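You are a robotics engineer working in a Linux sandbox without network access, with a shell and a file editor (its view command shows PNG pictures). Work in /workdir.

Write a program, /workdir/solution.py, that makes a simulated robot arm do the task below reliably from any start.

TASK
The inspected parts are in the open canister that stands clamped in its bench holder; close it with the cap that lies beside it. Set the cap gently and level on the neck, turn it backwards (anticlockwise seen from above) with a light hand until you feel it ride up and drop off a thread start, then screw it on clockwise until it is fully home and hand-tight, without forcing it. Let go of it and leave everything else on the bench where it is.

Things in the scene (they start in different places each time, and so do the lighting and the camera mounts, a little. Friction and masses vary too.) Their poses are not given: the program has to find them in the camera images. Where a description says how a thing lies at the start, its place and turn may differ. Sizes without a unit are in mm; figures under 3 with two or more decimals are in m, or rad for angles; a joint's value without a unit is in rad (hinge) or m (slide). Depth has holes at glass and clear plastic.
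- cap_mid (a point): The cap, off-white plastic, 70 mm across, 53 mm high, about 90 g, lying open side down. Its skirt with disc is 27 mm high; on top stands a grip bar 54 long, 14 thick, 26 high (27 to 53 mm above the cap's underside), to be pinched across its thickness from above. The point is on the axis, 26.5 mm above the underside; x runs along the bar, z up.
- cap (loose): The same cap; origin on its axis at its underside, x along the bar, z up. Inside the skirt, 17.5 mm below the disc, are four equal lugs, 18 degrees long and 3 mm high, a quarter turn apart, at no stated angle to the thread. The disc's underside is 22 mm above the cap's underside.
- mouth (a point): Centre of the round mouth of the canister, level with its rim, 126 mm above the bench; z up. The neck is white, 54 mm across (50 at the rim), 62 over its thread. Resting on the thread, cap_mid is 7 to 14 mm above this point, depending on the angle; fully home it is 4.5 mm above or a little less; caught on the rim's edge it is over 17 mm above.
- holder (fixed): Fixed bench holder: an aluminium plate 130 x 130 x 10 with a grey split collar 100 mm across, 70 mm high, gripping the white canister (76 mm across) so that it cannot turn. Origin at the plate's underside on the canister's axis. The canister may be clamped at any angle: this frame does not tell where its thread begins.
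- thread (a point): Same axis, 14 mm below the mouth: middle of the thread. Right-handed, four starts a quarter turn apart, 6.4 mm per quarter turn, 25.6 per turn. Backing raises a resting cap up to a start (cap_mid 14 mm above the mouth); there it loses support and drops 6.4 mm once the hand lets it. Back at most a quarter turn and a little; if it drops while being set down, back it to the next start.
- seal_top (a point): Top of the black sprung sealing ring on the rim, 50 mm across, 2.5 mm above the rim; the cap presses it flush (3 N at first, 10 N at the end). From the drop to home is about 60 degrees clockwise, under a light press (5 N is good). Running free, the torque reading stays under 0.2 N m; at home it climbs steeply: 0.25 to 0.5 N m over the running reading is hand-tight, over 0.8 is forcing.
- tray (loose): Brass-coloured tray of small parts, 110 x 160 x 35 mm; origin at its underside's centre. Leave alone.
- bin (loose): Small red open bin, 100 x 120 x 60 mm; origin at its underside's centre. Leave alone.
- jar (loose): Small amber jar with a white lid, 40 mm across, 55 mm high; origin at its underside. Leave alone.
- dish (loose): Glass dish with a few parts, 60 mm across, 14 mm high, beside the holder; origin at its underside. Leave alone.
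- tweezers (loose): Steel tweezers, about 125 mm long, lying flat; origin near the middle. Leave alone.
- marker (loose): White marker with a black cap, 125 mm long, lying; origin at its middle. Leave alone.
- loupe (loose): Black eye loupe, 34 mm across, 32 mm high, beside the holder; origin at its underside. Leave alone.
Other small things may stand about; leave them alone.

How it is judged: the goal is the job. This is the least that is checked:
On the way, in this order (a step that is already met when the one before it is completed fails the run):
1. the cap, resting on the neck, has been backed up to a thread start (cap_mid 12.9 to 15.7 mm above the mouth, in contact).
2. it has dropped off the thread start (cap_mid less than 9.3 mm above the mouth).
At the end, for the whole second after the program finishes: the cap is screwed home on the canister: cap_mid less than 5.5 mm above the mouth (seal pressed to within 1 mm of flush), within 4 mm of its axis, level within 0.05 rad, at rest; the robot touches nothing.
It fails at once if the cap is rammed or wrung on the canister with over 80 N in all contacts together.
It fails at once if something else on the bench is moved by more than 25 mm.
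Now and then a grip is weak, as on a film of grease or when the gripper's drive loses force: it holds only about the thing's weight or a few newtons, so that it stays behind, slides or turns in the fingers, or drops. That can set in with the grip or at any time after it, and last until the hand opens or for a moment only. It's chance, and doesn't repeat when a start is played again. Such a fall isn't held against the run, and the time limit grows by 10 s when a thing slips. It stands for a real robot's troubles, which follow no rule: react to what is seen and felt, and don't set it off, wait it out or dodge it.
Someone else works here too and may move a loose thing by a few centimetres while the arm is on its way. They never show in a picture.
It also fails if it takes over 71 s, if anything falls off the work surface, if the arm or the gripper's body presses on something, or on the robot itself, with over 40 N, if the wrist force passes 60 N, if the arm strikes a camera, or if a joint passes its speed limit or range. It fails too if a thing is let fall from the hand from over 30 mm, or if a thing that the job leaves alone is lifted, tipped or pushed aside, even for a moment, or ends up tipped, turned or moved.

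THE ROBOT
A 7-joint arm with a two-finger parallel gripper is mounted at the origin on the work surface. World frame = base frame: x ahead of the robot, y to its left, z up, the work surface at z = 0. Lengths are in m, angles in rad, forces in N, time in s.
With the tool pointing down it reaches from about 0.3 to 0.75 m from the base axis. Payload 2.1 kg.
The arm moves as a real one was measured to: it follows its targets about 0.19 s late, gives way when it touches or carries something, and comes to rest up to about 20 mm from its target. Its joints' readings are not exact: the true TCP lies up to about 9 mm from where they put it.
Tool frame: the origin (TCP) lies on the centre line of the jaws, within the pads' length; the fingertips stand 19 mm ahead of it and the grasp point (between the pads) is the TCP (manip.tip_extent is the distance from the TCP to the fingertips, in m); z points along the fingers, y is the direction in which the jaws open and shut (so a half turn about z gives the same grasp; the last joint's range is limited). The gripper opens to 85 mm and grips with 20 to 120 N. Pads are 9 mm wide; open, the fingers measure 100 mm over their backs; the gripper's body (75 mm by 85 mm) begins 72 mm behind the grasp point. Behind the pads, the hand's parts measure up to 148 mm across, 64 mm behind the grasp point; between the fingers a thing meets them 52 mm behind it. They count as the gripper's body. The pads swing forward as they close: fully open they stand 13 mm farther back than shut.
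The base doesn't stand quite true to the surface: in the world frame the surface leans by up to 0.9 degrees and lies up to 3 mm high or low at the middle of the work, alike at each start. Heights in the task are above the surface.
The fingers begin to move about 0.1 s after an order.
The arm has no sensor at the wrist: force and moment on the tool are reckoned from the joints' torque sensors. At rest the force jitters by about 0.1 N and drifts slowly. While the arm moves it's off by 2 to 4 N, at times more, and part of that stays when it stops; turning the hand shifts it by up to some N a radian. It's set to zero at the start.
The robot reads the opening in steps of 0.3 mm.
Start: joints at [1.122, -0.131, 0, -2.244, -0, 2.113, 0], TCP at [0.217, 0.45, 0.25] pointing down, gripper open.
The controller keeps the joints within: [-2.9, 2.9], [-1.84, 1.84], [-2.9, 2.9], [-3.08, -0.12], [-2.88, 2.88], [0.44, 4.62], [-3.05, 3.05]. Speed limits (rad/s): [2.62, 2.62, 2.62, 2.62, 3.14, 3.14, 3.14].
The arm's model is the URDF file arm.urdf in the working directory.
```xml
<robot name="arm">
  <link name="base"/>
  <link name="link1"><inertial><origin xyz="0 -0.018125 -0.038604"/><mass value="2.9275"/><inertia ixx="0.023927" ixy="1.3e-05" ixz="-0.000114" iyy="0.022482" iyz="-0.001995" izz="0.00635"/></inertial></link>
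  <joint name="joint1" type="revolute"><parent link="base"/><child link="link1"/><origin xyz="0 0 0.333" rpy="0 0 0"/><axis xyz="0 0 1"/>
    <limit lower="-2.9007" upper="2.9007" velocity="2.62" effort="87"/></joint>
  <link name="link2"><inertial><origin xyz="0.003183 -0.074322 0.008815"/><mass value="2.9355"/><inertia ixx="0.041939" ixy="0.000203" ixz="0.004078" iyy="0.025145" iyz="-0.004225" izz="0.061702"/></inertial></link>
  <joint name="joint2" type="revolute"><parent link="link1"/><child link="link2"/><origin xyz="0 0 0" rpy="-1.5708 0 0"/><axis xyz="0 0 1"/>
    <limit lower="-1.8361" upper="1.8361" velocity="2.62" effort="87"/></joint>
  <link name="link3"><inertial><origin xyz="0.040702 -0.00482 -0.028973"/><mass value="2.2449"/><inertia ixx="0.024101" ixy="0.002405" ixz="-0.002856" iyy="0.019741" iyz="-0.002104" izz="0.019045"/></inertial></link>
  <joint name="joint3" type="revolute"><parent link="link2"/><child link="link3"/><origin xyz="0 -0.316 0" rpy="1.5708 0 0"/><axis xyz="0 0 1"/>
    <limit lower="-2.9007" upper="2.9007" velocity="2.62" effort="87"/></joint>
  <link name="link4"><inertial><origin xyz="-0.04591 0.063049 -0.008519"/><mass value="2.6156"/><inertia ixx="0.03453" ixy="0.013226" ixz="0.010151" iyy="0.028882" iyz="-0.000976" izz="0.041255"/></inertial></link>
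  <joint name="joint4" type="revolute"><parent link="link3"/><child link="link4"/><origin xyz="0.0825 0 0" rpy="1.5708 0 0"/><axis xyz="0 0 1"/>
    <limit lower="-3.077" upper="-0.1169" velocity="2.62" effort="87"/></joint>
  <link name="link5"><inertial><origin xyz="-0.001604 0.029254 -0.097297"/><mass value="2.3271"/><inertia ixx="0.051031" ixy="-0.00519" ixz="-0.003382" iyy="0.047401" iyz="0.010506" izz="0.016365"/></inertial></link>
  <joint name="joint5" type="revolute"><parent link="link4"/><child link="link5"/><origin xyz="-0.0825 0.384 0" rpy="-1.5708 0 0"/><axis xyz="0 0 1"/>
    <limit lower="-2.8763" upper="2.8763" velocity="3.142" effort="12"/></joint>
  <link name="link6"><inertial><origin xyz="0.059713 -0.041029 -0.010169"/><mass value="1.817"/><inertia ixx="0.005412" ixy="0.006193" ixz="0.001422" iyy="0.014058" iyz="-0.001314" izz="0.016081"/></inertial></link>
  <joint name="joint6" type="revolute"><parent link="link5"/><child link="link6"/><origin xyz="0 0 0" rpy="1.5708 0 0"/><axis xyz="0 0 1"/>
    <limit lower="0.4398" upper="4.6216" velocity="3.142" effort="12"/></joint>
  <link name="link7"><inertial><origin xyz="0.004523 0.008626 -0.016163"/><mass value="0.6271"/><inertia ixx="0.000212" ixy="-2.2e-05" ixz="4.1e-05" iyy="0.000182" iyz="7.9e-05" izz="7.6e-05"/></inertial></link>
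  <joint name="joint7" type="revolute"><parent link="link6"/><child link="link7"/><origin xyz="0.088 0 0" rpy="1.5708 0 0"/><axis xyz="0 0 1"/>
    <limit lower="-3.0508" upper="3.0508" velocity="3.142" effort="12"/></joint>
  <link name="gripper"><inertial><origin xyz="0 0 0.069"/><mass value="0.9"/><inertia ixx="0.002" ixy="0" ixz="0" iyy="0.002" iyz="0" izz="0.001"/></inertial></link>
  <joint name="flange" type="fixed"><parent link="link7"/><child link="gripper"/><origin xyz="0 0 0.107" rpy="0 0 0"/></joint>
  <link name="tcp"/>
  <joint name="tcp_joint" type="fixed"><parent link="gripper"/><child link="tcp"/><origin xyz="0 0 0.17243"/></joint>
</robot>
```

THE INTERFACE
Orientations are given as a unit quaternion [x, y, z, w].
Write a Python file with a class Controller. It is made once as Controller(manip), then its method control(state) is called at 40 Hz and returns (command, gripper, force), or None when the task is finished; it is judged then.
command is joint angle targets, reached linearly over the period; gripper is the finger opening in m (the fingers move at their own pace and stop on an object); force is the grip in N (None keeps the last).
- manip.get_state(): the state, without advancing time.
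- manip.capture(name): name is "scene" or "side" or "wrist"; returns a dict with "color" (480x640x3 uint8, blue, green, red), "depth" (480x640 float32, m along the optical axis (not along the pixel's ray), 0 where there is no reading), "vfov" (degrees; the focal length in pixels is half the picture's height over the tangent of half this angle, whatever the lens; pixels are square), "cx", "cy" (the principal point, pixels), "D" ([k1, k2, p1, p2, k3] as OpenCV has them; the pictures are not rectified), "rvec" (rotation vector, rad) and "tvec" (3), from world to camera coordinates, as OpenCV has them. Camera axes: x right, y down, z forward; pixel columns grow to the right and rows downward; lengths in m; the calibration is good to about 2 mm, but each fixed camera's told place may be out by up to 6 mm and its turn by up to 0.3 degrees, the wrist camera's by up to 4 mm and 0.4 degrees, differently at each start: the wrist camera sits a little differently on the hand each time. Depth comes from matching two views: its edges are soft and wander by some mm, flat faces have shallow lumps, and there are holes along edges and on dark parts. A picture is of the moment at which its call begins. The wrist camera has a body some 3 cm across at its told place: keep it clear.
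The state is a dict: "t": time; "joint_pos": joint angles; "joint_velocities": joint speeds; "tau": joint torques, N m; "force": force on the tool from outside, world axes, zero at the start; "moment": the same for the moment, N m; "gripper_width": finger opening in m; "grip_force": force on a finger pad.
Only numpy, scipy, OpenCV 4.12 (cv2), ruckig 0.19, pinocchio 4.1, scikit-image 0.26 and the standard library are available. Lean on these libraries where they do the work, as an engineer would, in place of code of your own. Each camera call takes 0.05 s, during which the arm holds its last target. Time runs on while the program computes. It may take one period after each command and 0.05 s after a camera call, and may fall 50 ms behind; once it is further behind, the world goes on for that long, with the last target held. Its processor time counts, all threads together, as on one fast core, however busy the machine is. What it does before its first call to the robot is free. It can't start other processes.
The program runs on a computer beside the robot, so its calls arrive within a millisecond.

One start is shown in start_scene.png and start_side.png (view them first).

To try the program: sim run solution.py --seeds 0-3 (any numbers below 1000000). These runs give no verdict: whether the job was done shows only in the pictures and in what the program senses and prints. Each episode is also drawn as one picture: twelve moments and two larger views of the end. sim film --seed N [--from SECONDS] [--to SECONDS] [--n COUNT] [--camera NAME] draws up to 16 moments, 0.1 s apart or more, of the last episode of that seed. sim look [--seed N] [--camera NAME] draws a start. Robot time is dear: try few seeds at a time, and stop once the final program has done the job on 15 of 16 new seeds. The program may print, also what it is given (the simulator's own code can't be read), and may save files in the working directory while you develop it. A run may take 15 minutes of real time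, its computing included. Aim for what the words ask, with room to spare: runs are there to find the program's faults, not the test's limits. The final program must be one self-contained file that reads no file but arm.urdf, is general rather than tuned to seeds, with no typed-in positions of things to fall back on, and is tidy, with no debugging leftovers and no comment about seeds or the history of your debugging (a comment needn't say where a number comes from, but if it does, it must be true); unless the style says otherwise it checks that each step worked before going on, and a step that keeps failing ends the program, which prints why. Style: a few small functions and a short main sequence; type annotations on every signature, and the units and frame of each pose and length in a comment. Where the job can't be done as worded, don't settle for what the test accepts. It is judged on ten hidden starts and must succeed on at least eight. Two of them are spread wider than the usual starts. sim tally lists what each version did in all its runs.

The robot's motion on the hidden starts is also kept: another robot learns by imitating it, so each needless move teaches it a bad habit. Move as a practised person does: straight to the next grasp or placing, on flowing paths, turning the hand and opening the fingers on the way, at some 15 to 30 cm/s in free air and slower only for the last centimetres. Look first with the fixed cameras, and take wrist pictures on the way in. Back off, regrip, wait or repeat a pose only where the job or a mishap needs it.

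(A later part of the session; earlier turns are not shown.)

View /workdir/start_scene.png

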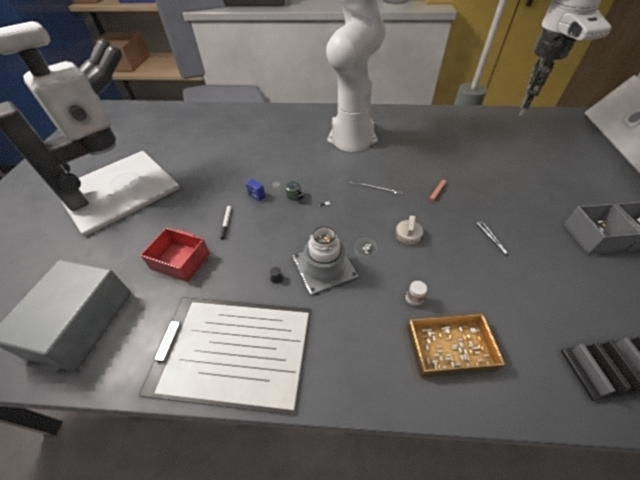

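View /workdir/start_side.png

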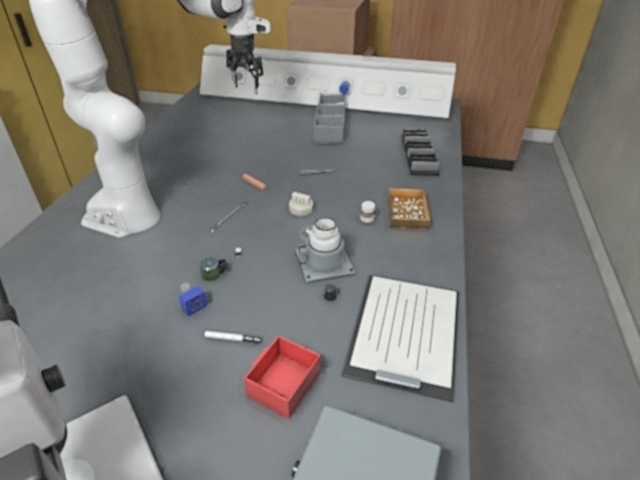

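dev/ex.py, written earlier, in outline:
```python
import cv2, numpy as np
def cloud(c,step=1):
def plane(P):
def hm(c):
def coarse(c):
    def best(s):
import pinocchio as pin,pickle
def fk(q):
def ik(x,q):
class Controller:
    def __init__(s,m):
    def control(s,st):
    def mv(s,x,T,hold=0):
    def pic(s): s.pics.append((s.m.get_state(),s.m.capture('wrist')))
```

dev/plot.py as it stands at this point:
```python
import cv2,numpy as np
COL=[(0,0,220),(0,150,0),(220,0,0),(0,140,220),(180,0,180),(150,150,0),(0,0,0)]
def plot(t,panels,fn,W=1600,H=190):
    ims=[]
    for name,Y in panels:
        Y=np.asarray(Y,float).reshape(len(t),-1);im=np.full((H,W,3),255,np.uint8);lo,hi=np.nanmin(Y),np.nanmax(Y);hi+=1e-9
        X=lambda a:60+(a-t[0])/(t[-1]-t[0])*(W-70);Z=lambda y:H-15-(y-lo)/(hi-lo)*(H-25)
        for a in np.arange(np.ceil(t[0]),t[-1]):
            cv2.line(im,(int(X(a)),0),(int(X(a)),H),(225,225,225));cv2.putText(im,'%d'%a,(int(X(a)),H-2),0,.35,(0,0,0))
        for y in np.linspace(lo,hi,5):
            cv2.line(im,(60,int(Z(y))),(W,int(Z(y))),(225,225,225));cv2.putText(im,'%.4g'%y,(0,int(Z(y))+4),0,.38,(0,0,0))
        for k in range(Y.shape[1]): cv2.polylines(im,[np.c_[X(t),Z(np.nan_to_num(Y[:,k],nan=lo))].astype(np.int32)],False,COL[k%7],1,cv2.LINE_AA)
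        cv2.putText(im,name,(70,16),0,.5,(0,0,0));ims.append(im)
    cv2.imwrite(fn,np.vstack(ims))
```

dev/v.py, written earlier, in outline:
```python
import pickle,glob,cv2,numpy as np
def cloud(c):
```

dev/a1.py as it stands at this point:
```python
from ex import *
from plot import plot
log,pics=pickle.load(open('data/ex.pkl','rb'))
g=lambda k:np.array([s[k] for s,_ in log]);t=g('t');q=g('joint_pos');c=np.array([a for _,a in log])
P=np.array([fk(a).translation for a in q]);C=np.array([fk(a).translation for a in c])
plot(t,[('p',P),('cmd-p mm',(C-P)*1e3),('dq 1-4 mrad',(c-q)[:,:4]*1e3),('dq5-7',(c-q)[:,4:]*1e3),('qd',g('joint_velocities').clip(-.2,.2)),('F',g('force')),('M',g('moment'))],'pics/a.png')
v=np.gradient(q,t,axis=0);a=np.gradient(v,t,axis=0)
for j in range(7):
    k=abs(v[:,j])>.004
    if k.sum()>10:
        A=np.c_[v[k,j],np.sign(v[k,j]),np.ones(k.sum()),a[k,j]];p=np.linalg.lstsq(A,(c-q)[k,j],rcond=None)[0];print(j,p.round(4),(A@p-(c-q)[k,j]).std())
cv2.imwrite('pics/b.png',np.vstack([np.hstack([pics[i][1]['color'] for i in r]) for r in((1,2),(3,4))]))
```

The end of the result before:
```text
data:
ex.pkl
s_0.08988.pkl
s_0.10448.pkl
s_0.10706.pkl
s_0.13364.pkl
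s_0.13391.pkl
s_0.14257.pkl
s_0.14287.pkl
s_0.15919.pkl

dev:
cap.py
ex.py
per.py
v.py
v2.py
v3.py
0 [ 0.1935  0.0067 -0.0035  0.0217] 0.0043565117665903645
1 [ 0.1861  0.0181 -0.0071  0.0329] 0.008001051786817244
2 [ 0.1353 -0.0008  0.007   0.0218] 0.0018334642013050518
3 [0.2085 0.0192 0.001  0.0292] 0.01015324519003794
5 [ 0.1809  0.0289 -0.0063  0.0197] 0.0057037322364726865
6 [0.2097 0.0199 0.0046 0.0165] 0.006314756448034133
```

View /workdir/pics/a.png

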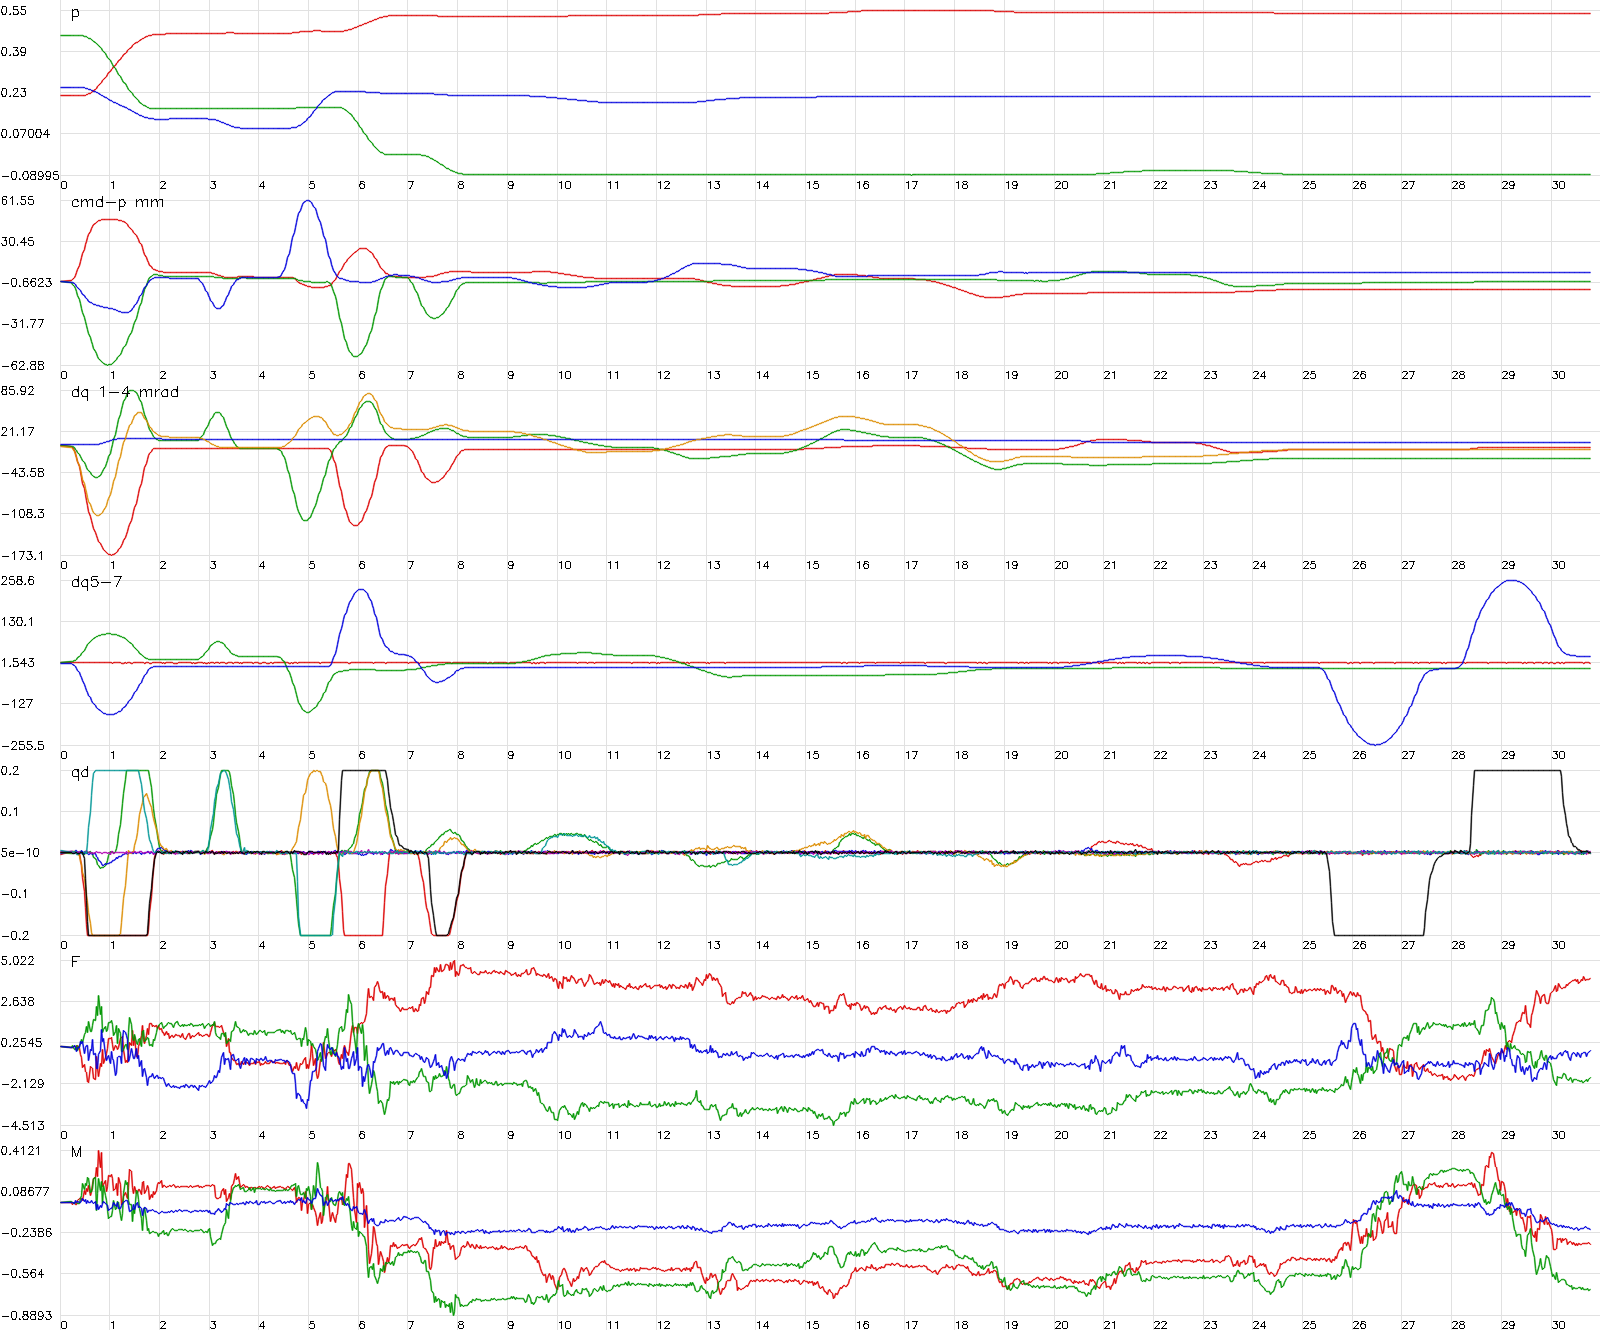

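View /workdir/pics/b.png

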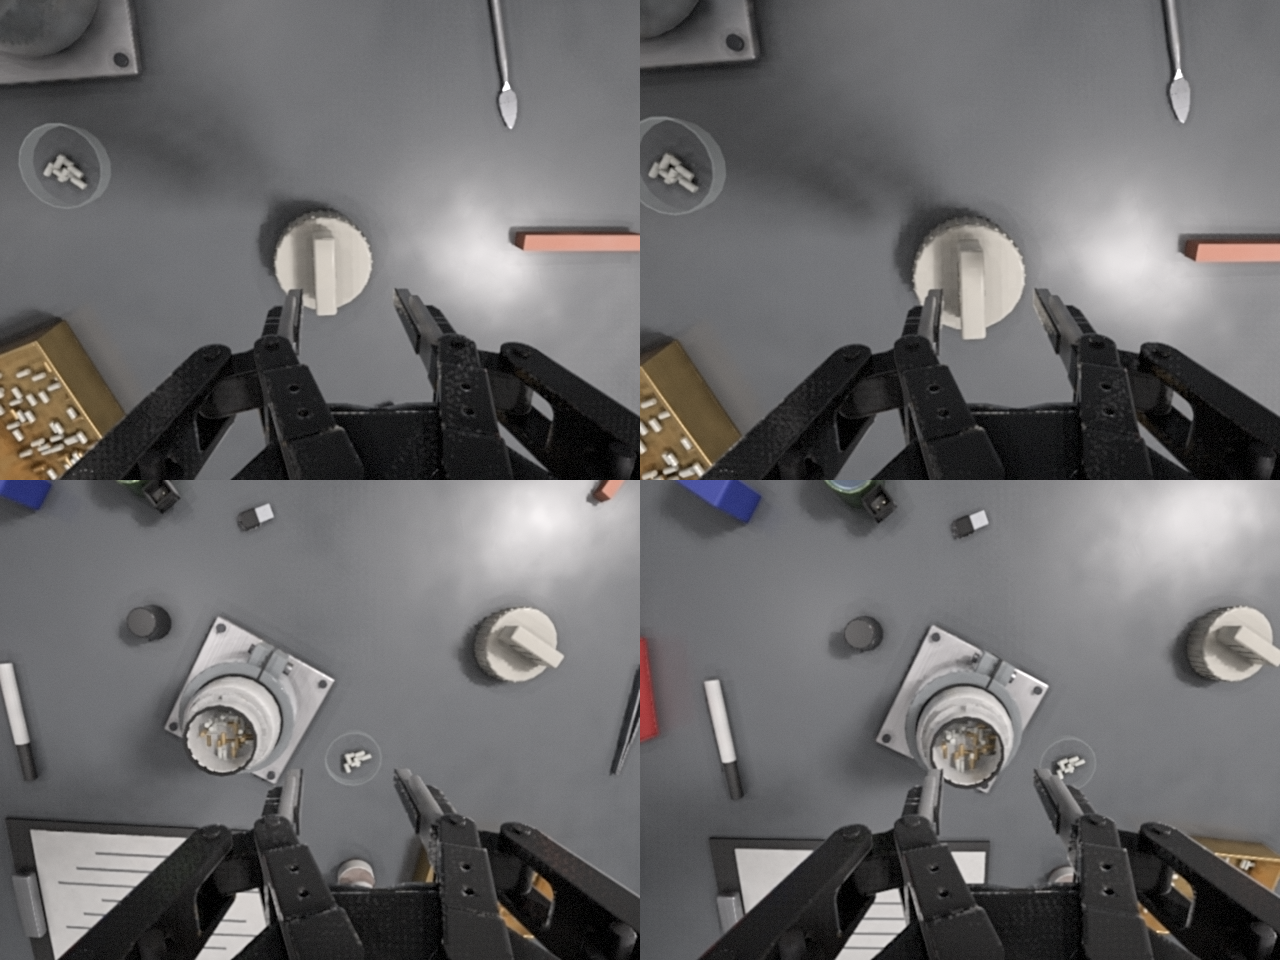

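```bash
cd /workdir; cat > dev/a2.py <<'E'
from ex import *
from plot import plot
from scipy.signal import savgol_filter as sg
log,pics=pickle.load(open('data/ex.pkl','rb'))
g=lambda k:np.array([s[k] for s,_ in log]);t0=g('t');q0=g('joint_pos');c0=np.array([a for _,a in log])
t=np.arange(t0[1],t0[-1],.025);I=lambda Y,d=0:np.array([np.interp(t-d,t0,y) for y in Y.T]).T
q=I(q0);v=sg(q,7,3,1,.025,axis=0);a=sg(q,7,3,2,.025,axis=0);tau=I(g('tau'))
G=M.getFrameId('gripper')
J=np.array([pin.computeFrameJacobian(M,DA,x,G,pin.LOCAL_WORLD_ALIGNED).copy() for x in q])
gr=np.array([pin.computeGeneralizedGravity(M,DA,x).copy() for x in q])
dyn=np.array([pin.rnea(M,DA,*x).copy() for x in zip(q,v,a)])-gr
for kx in(400,750):
  for d in(.025,.05,.075,.1):
    K=np.diag([40,30,50,25,35,25,10])+np.einsum('nki,k,nkj->nij',J,[kx]*3+[15]*3,J)
    D=np.diag([4,6,5,5,3,2,1])+np.einsum('nki,k,nkj->nij',J,[37]*3+[2]*3,J)
    r=np.einsum('nij,nj->ni',K,I(c0,d)-q)-np.einsum('nij,nj->ni',D,v)-dyn
    o=[]
    for j in(0,1,3,5,6):
        k=abs(v[:,j])>.006;A=np.c_[np.sign(v[k,j]),np.ones(k.sum()),v[k,j],a[k,j]];p=np.linalg.lstsq(A,r[k,j],rcond=None)[0];o.append('%s %.2f'%(p.round(2),(A@p-r[k,j]).std()))
    print(kx,d,*o)
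    if kx==400 and d==.05:R=r
plot(t,[('fr1-4',R[:,:4]),('fr5-7',R[:,4:]),('v',v.clip(-.05,.05)),('tau-dyn 1-4',(tau-gr-dyn)[:,:4]),('tau-dyn 5,6',(tau-gr-dyn)[:,4:6]),('tau7, Mz',np.c_[(tau-gr-dyn)[:,6],I(g('moment'))[:,2]])],'pics/a.png')
print(q0[-20:].std(0))
E
python3 dev/a2.py
cat > dev/a3.py <<'E'
from ex import *
from v import hmap
from scipy.optimize import least_squares
log,pics=pickle.load(open('data/ex.pkl','rb'))
rows=[]
for i in(1,2,3,4,5,8):
    st,c=pics[i];P,C=cloud(c);p=plane(P);T=fk(st['joint_pos'])
    Q=(P-T.translation)@T.rotation;P=P[Q[:,2]>25]
    n=np.r_[-p[:2],1];n/=np.linalg.norm(n);R=pin.Quaternion.FromTwoVectors(np.array([0,0,1.]),n).matrix()
    B=(P-[0,0,p[2]])@R
    c0=np.array([.464,.176] if i<3 else [.528,-.088]);B=B[np.linalg.norm(B[:,:2]-c0,axis=1)<.075]
    if i<3: cc=B[B[:,2]>.048,:2].mean(0)
    else:
        S=B[(B[:,2]>.075)&(B[:,2]<.088)];cc=least_squares(lambda x:np.linalg.norm(S[:,:2]-x,axis=1)-.038,B[B[:,2]>.12,:2].mean(0),loss='cauchy',f_scale=.001).x
    print(i,p.round(4),cc, T.inverse()*pin.SE3(cv2.Rodrigues(c['rvec'])[0],c['tvec']).inverse().translation)
    im=np.zeros((700,400,3),np.uint8);r=np.linalg.norm(B[:,:2]-cc,axis=1)
    for k in range(0,140,10):cv2.line(im,(0,680-k*5),(400,680-k*5),(0,0,90));cv2.line(im,(k*5,0),(k*5,700),(0,0,90));cv2.putText(im,str(k),(375,680-k*5),0,.35,(0,255,255))
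    im[(680-B[:,2]*5000).astype(int).clip(0,699),(r*5000).astype(int).clip(0,399)]=255
    h=cv2.resize(hmap(B,cc[0]-.06,cc[0]+.06,cc[1]-.06,cc[1]+.06,.0008,.06 if i<3 else .135),(400,400),interpolation=0)
    rows.append(np.vstack([im,h]))
cv2.imwrite('pics/b.png',np.hstack(rows[1:]))
E
python3 dev/a3.py
```

View /workdir/pics/a.png

View /workdir/pics/b.png

```text
400 0.025 [ 1.   -0.09  9.86  1.69] 0.49 [ 1.16 -1.35  6.72  1.55] 0.52 [1.02 0.81 7.16 1.05] 0.47 [0.85 0.05 0.62 0.11] 0.07 [0.44 0.22 1.67 0.31] 0.27
400 0.05 [ 0.91 -0.02  6.87  1.1 ] 0.31 [ 1.14 -1.33  4.74  1.1 ] 0.34 [1.   0.81 4.92 0.68] 0.29 [0.85 0.04 0.38 0.09] 0.06 [0.44 0.17 1.08 0.2 ] 0.17
400 0.075 [0.83 0.04 3.77 0.58] 0.14 [ 1.14 -1.3   2.61  0.67] 0.16 [0.98 0.81 2.56 0.35] 0.13 [0.85 0.04 0.13 0.06] 0.04 [0.45 0.11 0.47 0.11] 0.07
400 0.1 [0.76 0.1  0.59 0.13] 0.06 [ 1.13 -1.28  0.33  0.26] 0.08 [0.96 0.81 0.09 0.05] 0.06 [ 0.85  0.03 -0.13  0.05] 0.03 [ 0.46  0.06 -0.15  0.02] 0.03
750 0.025 [ 1.72 -0.   23.12  3.43] 0.64 [ 1.62 -2.46 20.92  3.53] 1.59 [ 1.53  1.49 21.68  1.95] 1.62 [ 0.74  0.21 -1.53 -0.25] 0.27 [0.44 0.22 1.67 0.31] 0.27
750 0.05 [ 1.58  0.1  18.42  2.51] 0.42 [ 1.61 -2.41 17.6   2.81] 1.28 [ 1.49  1.49 17.84  1.37] 1.31 [ 0.74  0.2  -1.55 -0.22] 0.24 [0.44 0.17 1.08 0.2 ] 0.17
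750 0.075 [ 1.46  0.19 13.56  1.7 ] 0.26 [ 1.61 -2.36 14.04  2.11] 0.98 [ 1.46  1.49 13.8   0.84] 1.00 [ 0.74  0.19 -1.57 -0.2 ] 0.21 [0.45 0.11 0.47 0.11] 0.07
750 0.1 [1.34 0.27 8.56 0.99] 0.21 [ 1.61 -2.31 10.23  1.45] 0.70 [1.44 1.49 9.58 0.38] 0.70 [ 0.75  0.18 -1.58 -0.17] 0.18 [ 0.46  0.06 -0.15  0.02] 0.03
[4.65570149e-06 4.43868404e-06 2.93687297e-06 4.32207485e-06
 4.18436275e-06 4.05020041e-06 2.02631292e-03]
1 [ 0.0231 -0.0105 -0.0048] [nan nan] [-0.07498806  0.01297724 -0.15219043]
/workdir/dev/a3.py:12: RuntimeWarning: Mean of empty slice.
  if i<3: cc=B[B[:,2]>.048,:2].mean(0)
numpy/_core/_methods.py:136: RuntimeWarning: invalid value encountered in divide
  ret = um.true_divide(
Traceback (most recent call last):
  File "/workdir/dev/a3.py", line 19, in <module>
    h=cv2.resize(hmap(B,cc[0]-.06,cc[0]+.06,cc[1]-.06,cc[1]+.06,.0008,.06 if i<3 else .135),(400,400),interpolation=0)
                 ~~~~^^^^^^^^^^^^^^^^^^^^^^^^^^^^^^^^^^^^^^^^^^^^^^^^^^^^^^^^^^^^^^^^^^^^^^
  File "/workdir/dev/v.py", line 9, in hmap
    H=np.full((int((x1-x0)/res),int((y1-y0)/res)),-1.)
               ~~~^^^^^^^^^^^^^
ValueError: cannot convert float NaN to integer
```

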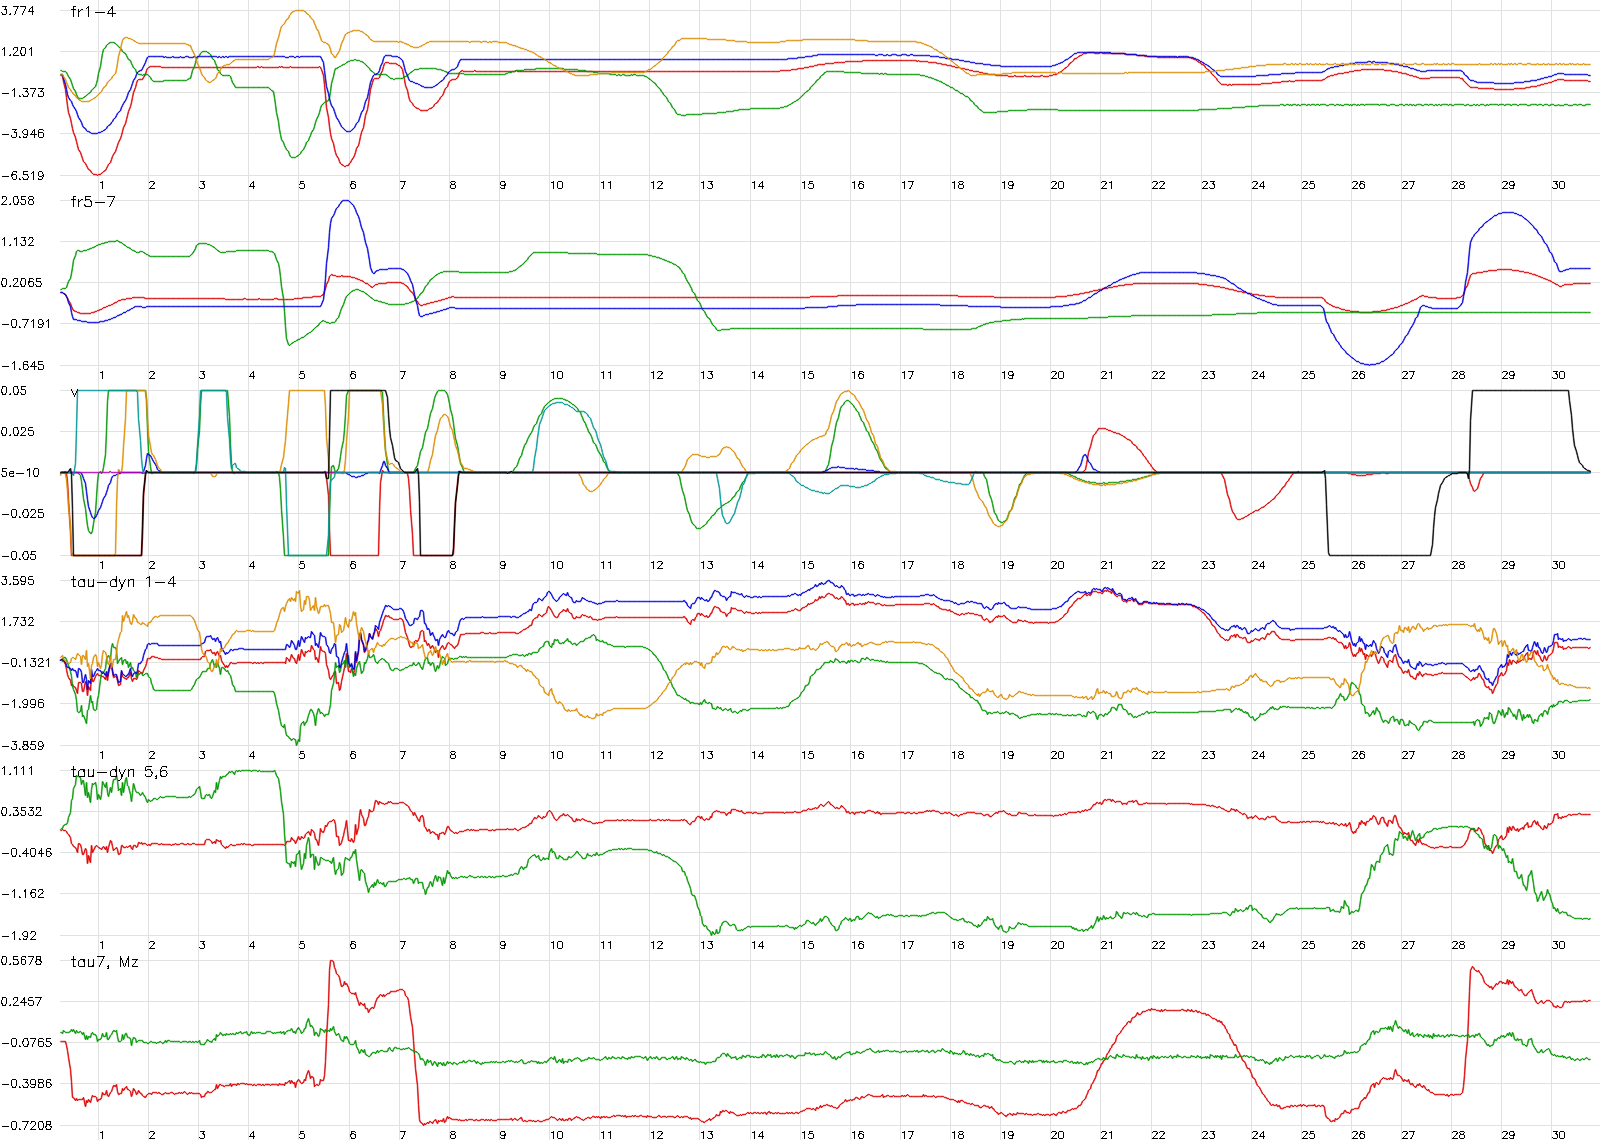

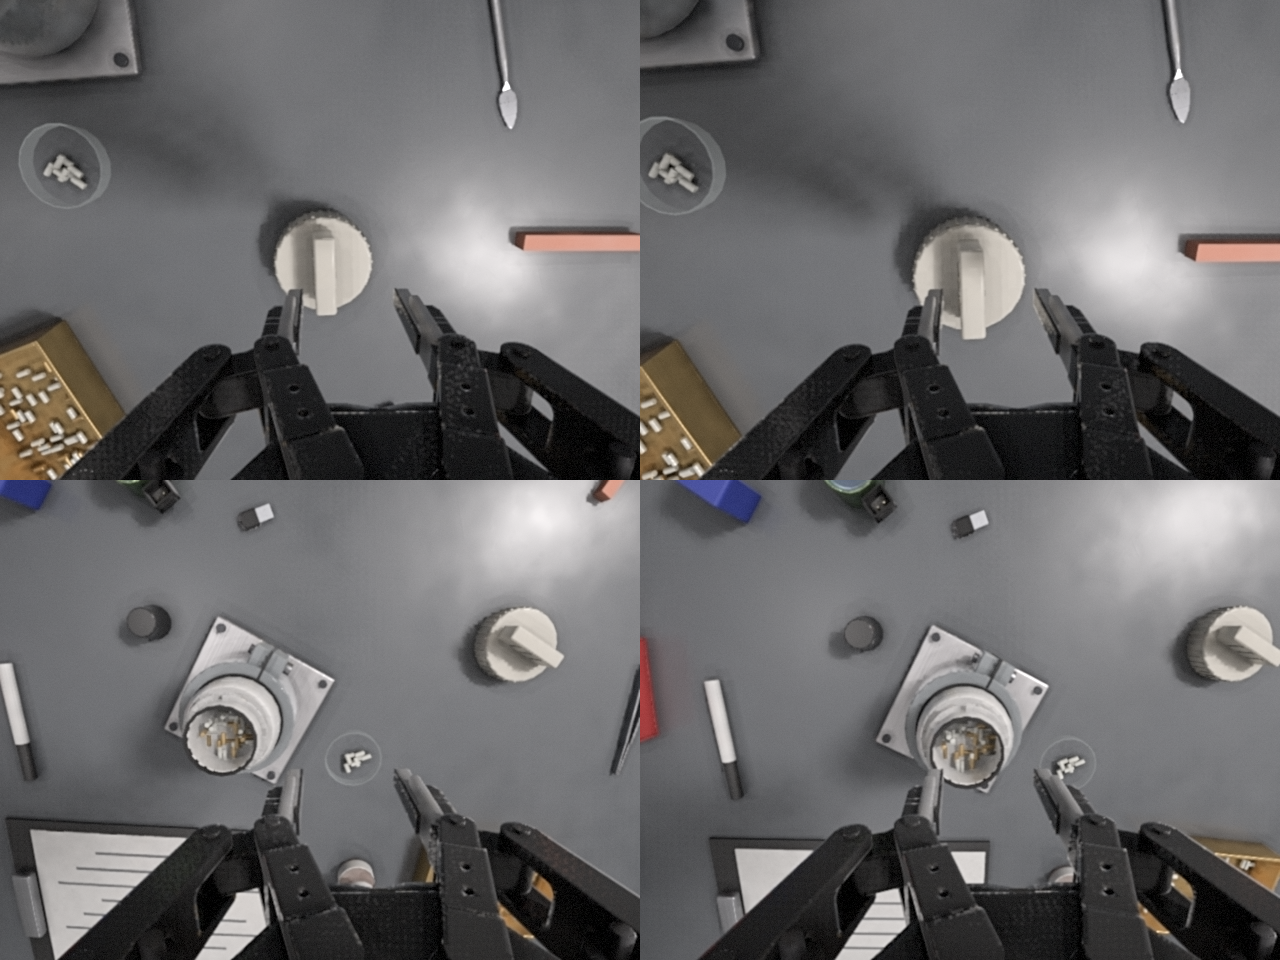

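```bash
cd /workdir; sed -i 's/Q\[:,2\]>25/Q[:,2]>.025/' dev/a3.py; python3 dev/a3.py
```

View /workdir/pics/b.png

```text
1 [ 0.0231 -0.0105 -0.0048] [0.47076795 0.17420128] [-0.07498806  0.01297724 -0.15219043]
2 [ 0.0227 -0.0099 -0.0048] [0.47038993 0.17326312] [-0.07498937  0.01297746 -0.15218925]
3 [ 0.0188 -0.024  -0.0048] [ 0.54213813 -0.09646262] [-0.07498625  0.01297723 -0.15218809]
4 [ 0.0164 -0.0266 -0.0049] [ 0.54187638 -0.09800893] [-0.07498668  0.01297578 -0.15219115]
5 [ 0.017  -0.0265 -0.0053] [ 0.54155193 -0.09761423] [-0.07498622  0.01297466 -0.15218849]
8 [ 0.0213 -0.0228 -0.0068] [ 0.53897991 -0.09702203] [-0.07498665  0.01297467 -0.15219178]
```

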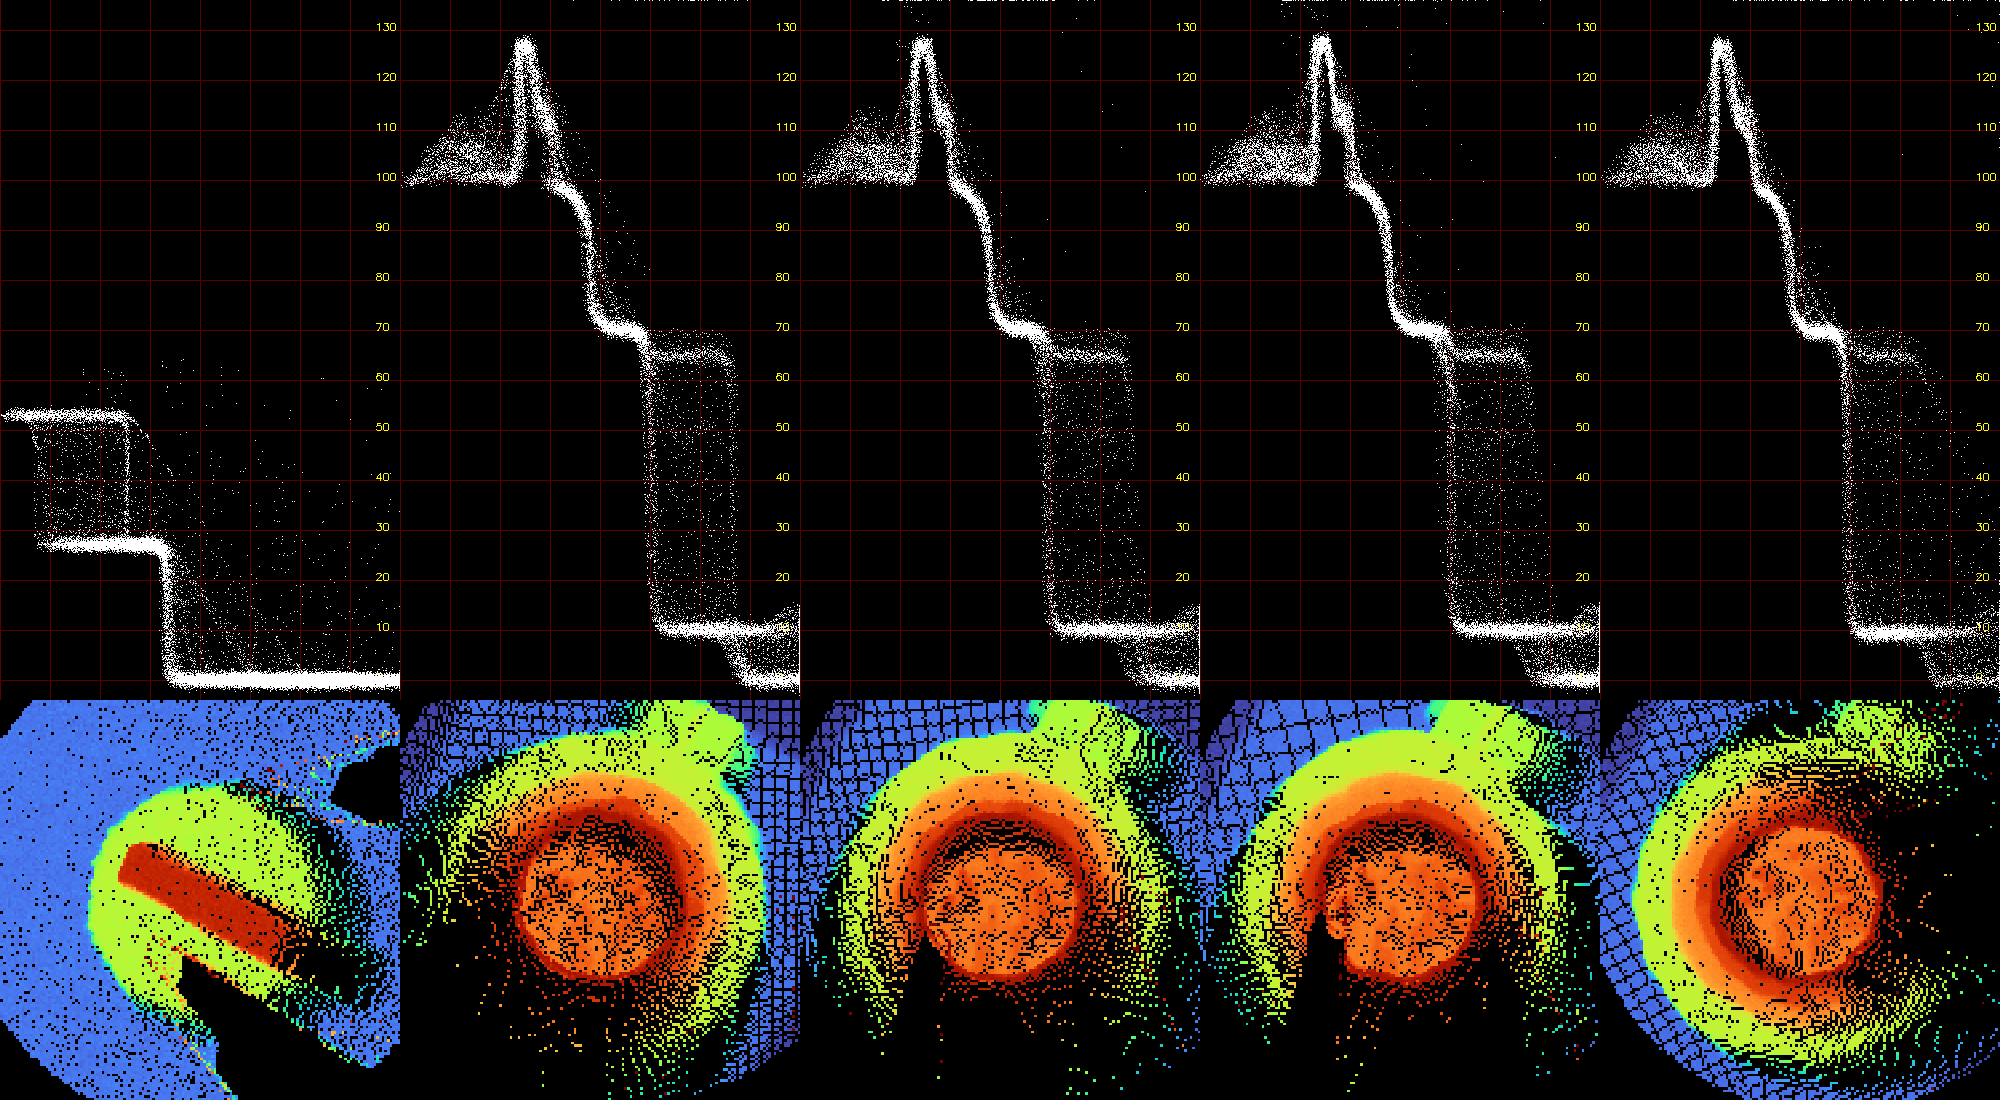

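```bash
cd /workdir; cat > dev/v4.py <<'E'
from ex import *
import glob
from v import hmap
def mode(v,w=.0006):
    m=np.sort(v);m=m[np.argmax(np.searchsorted(m,m+w)-np.searchsorted(m,m-w))]
    return v[abs(v-m)<1.5*w].mean()
al=[]
for f in sorted(glob.glob('data/s_*')):
    d=pickle.load(open(f,'rb'));T=fk(d['state']['joint_pos']);P,_=cloud(d['wrist']);Q=(P-T.translation)@T.rotation;Q=Q[Q[:,2]<.01]
    o=[]
    for s in(-1,1):
        F_=Q[Q[:,1]*s>0];y=mode(F_[(F_[:,2]>-.03)&(F_[:,2]<-.002)&(abs(F_[:,1])<np.percentile(abs(F_[F_[:,2]>-.03,1]),3)+.002),1]);x=mode(F_[(F_[:,2]>-.012)&(F_[:,2]<0),0])
        G=F_[(F_[:,0]>x+.002)&(F_[:,0]<x+.008)&((F_[:,1]-y)*s>.0007)&((F_[:,1]-y)*s<.0025)&(abs(F_[:,2]+.038)<.008)]
        o.append([x,y,np.median(G[:,2])]);n=len(G)
    o=np.array(o);print((o*1e3).round(1).ravel(),(o.mean(0)*1e3).round(1),n)
    al.append(Q-o.mean(0)+[-.0045,0,-.038])
Q=np.vstack(al);im=np.zeros((900,1800),np.float32)
np.add.at(im,((850+Q[:,2]*8000).astype(int).clip(0,899),(600+Q[:,1]*8000).astype(int).clip(0,1799)),1)
np.add.at(im,((850+Q[:,2]*8000).astype(int).clip(0,899),(1600+Q[:,0]*8000).astype(int).clip(0,1799)),.3)
cv2.imwrite('pics/a.png',(np.sqrt(im)*60).clip(0,255).astype(np.uint8))
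E
python3 dev/v4.py
```

View /workdir/pics/a.png

```text
[ -3.2 -41.1 -39.8  -3.3  44.7 -38.4] [ -3.3   1.8 -39.1] 49
[ -4.2 -44.9 -41.6  -4.3  41.3 -39.6] [ -4.3  -1.8 -40.6] 74
[ -5.4 -43.6 -35.1  -5.5  41.9 -34.2] [ -5.4  -0.9 -34.6] 74
[ -5.  -41.9 -40.3  -4.8  43.2 -39.1] [ -4.9   0.6 -39.7] 77
[ -3.  -44.9 -39.4  -2.4  41.2 -38.5] [ -2.7  -1.8 -38.9] 89
[ -7.4 -44.5 -36.5  -7.9  41.5 -34.9] [ -7.6  -1.5 -35.7] 88
[ -4.8 -43.5 -39.3  -4.7  41.8 -39.6] [ -4.8  -0.9 -39.4] 63
[ -1.4 -43.8 -37.8  -1.9  41.8 -36.7] [ -1.7  -1.  -37.2] 52
```

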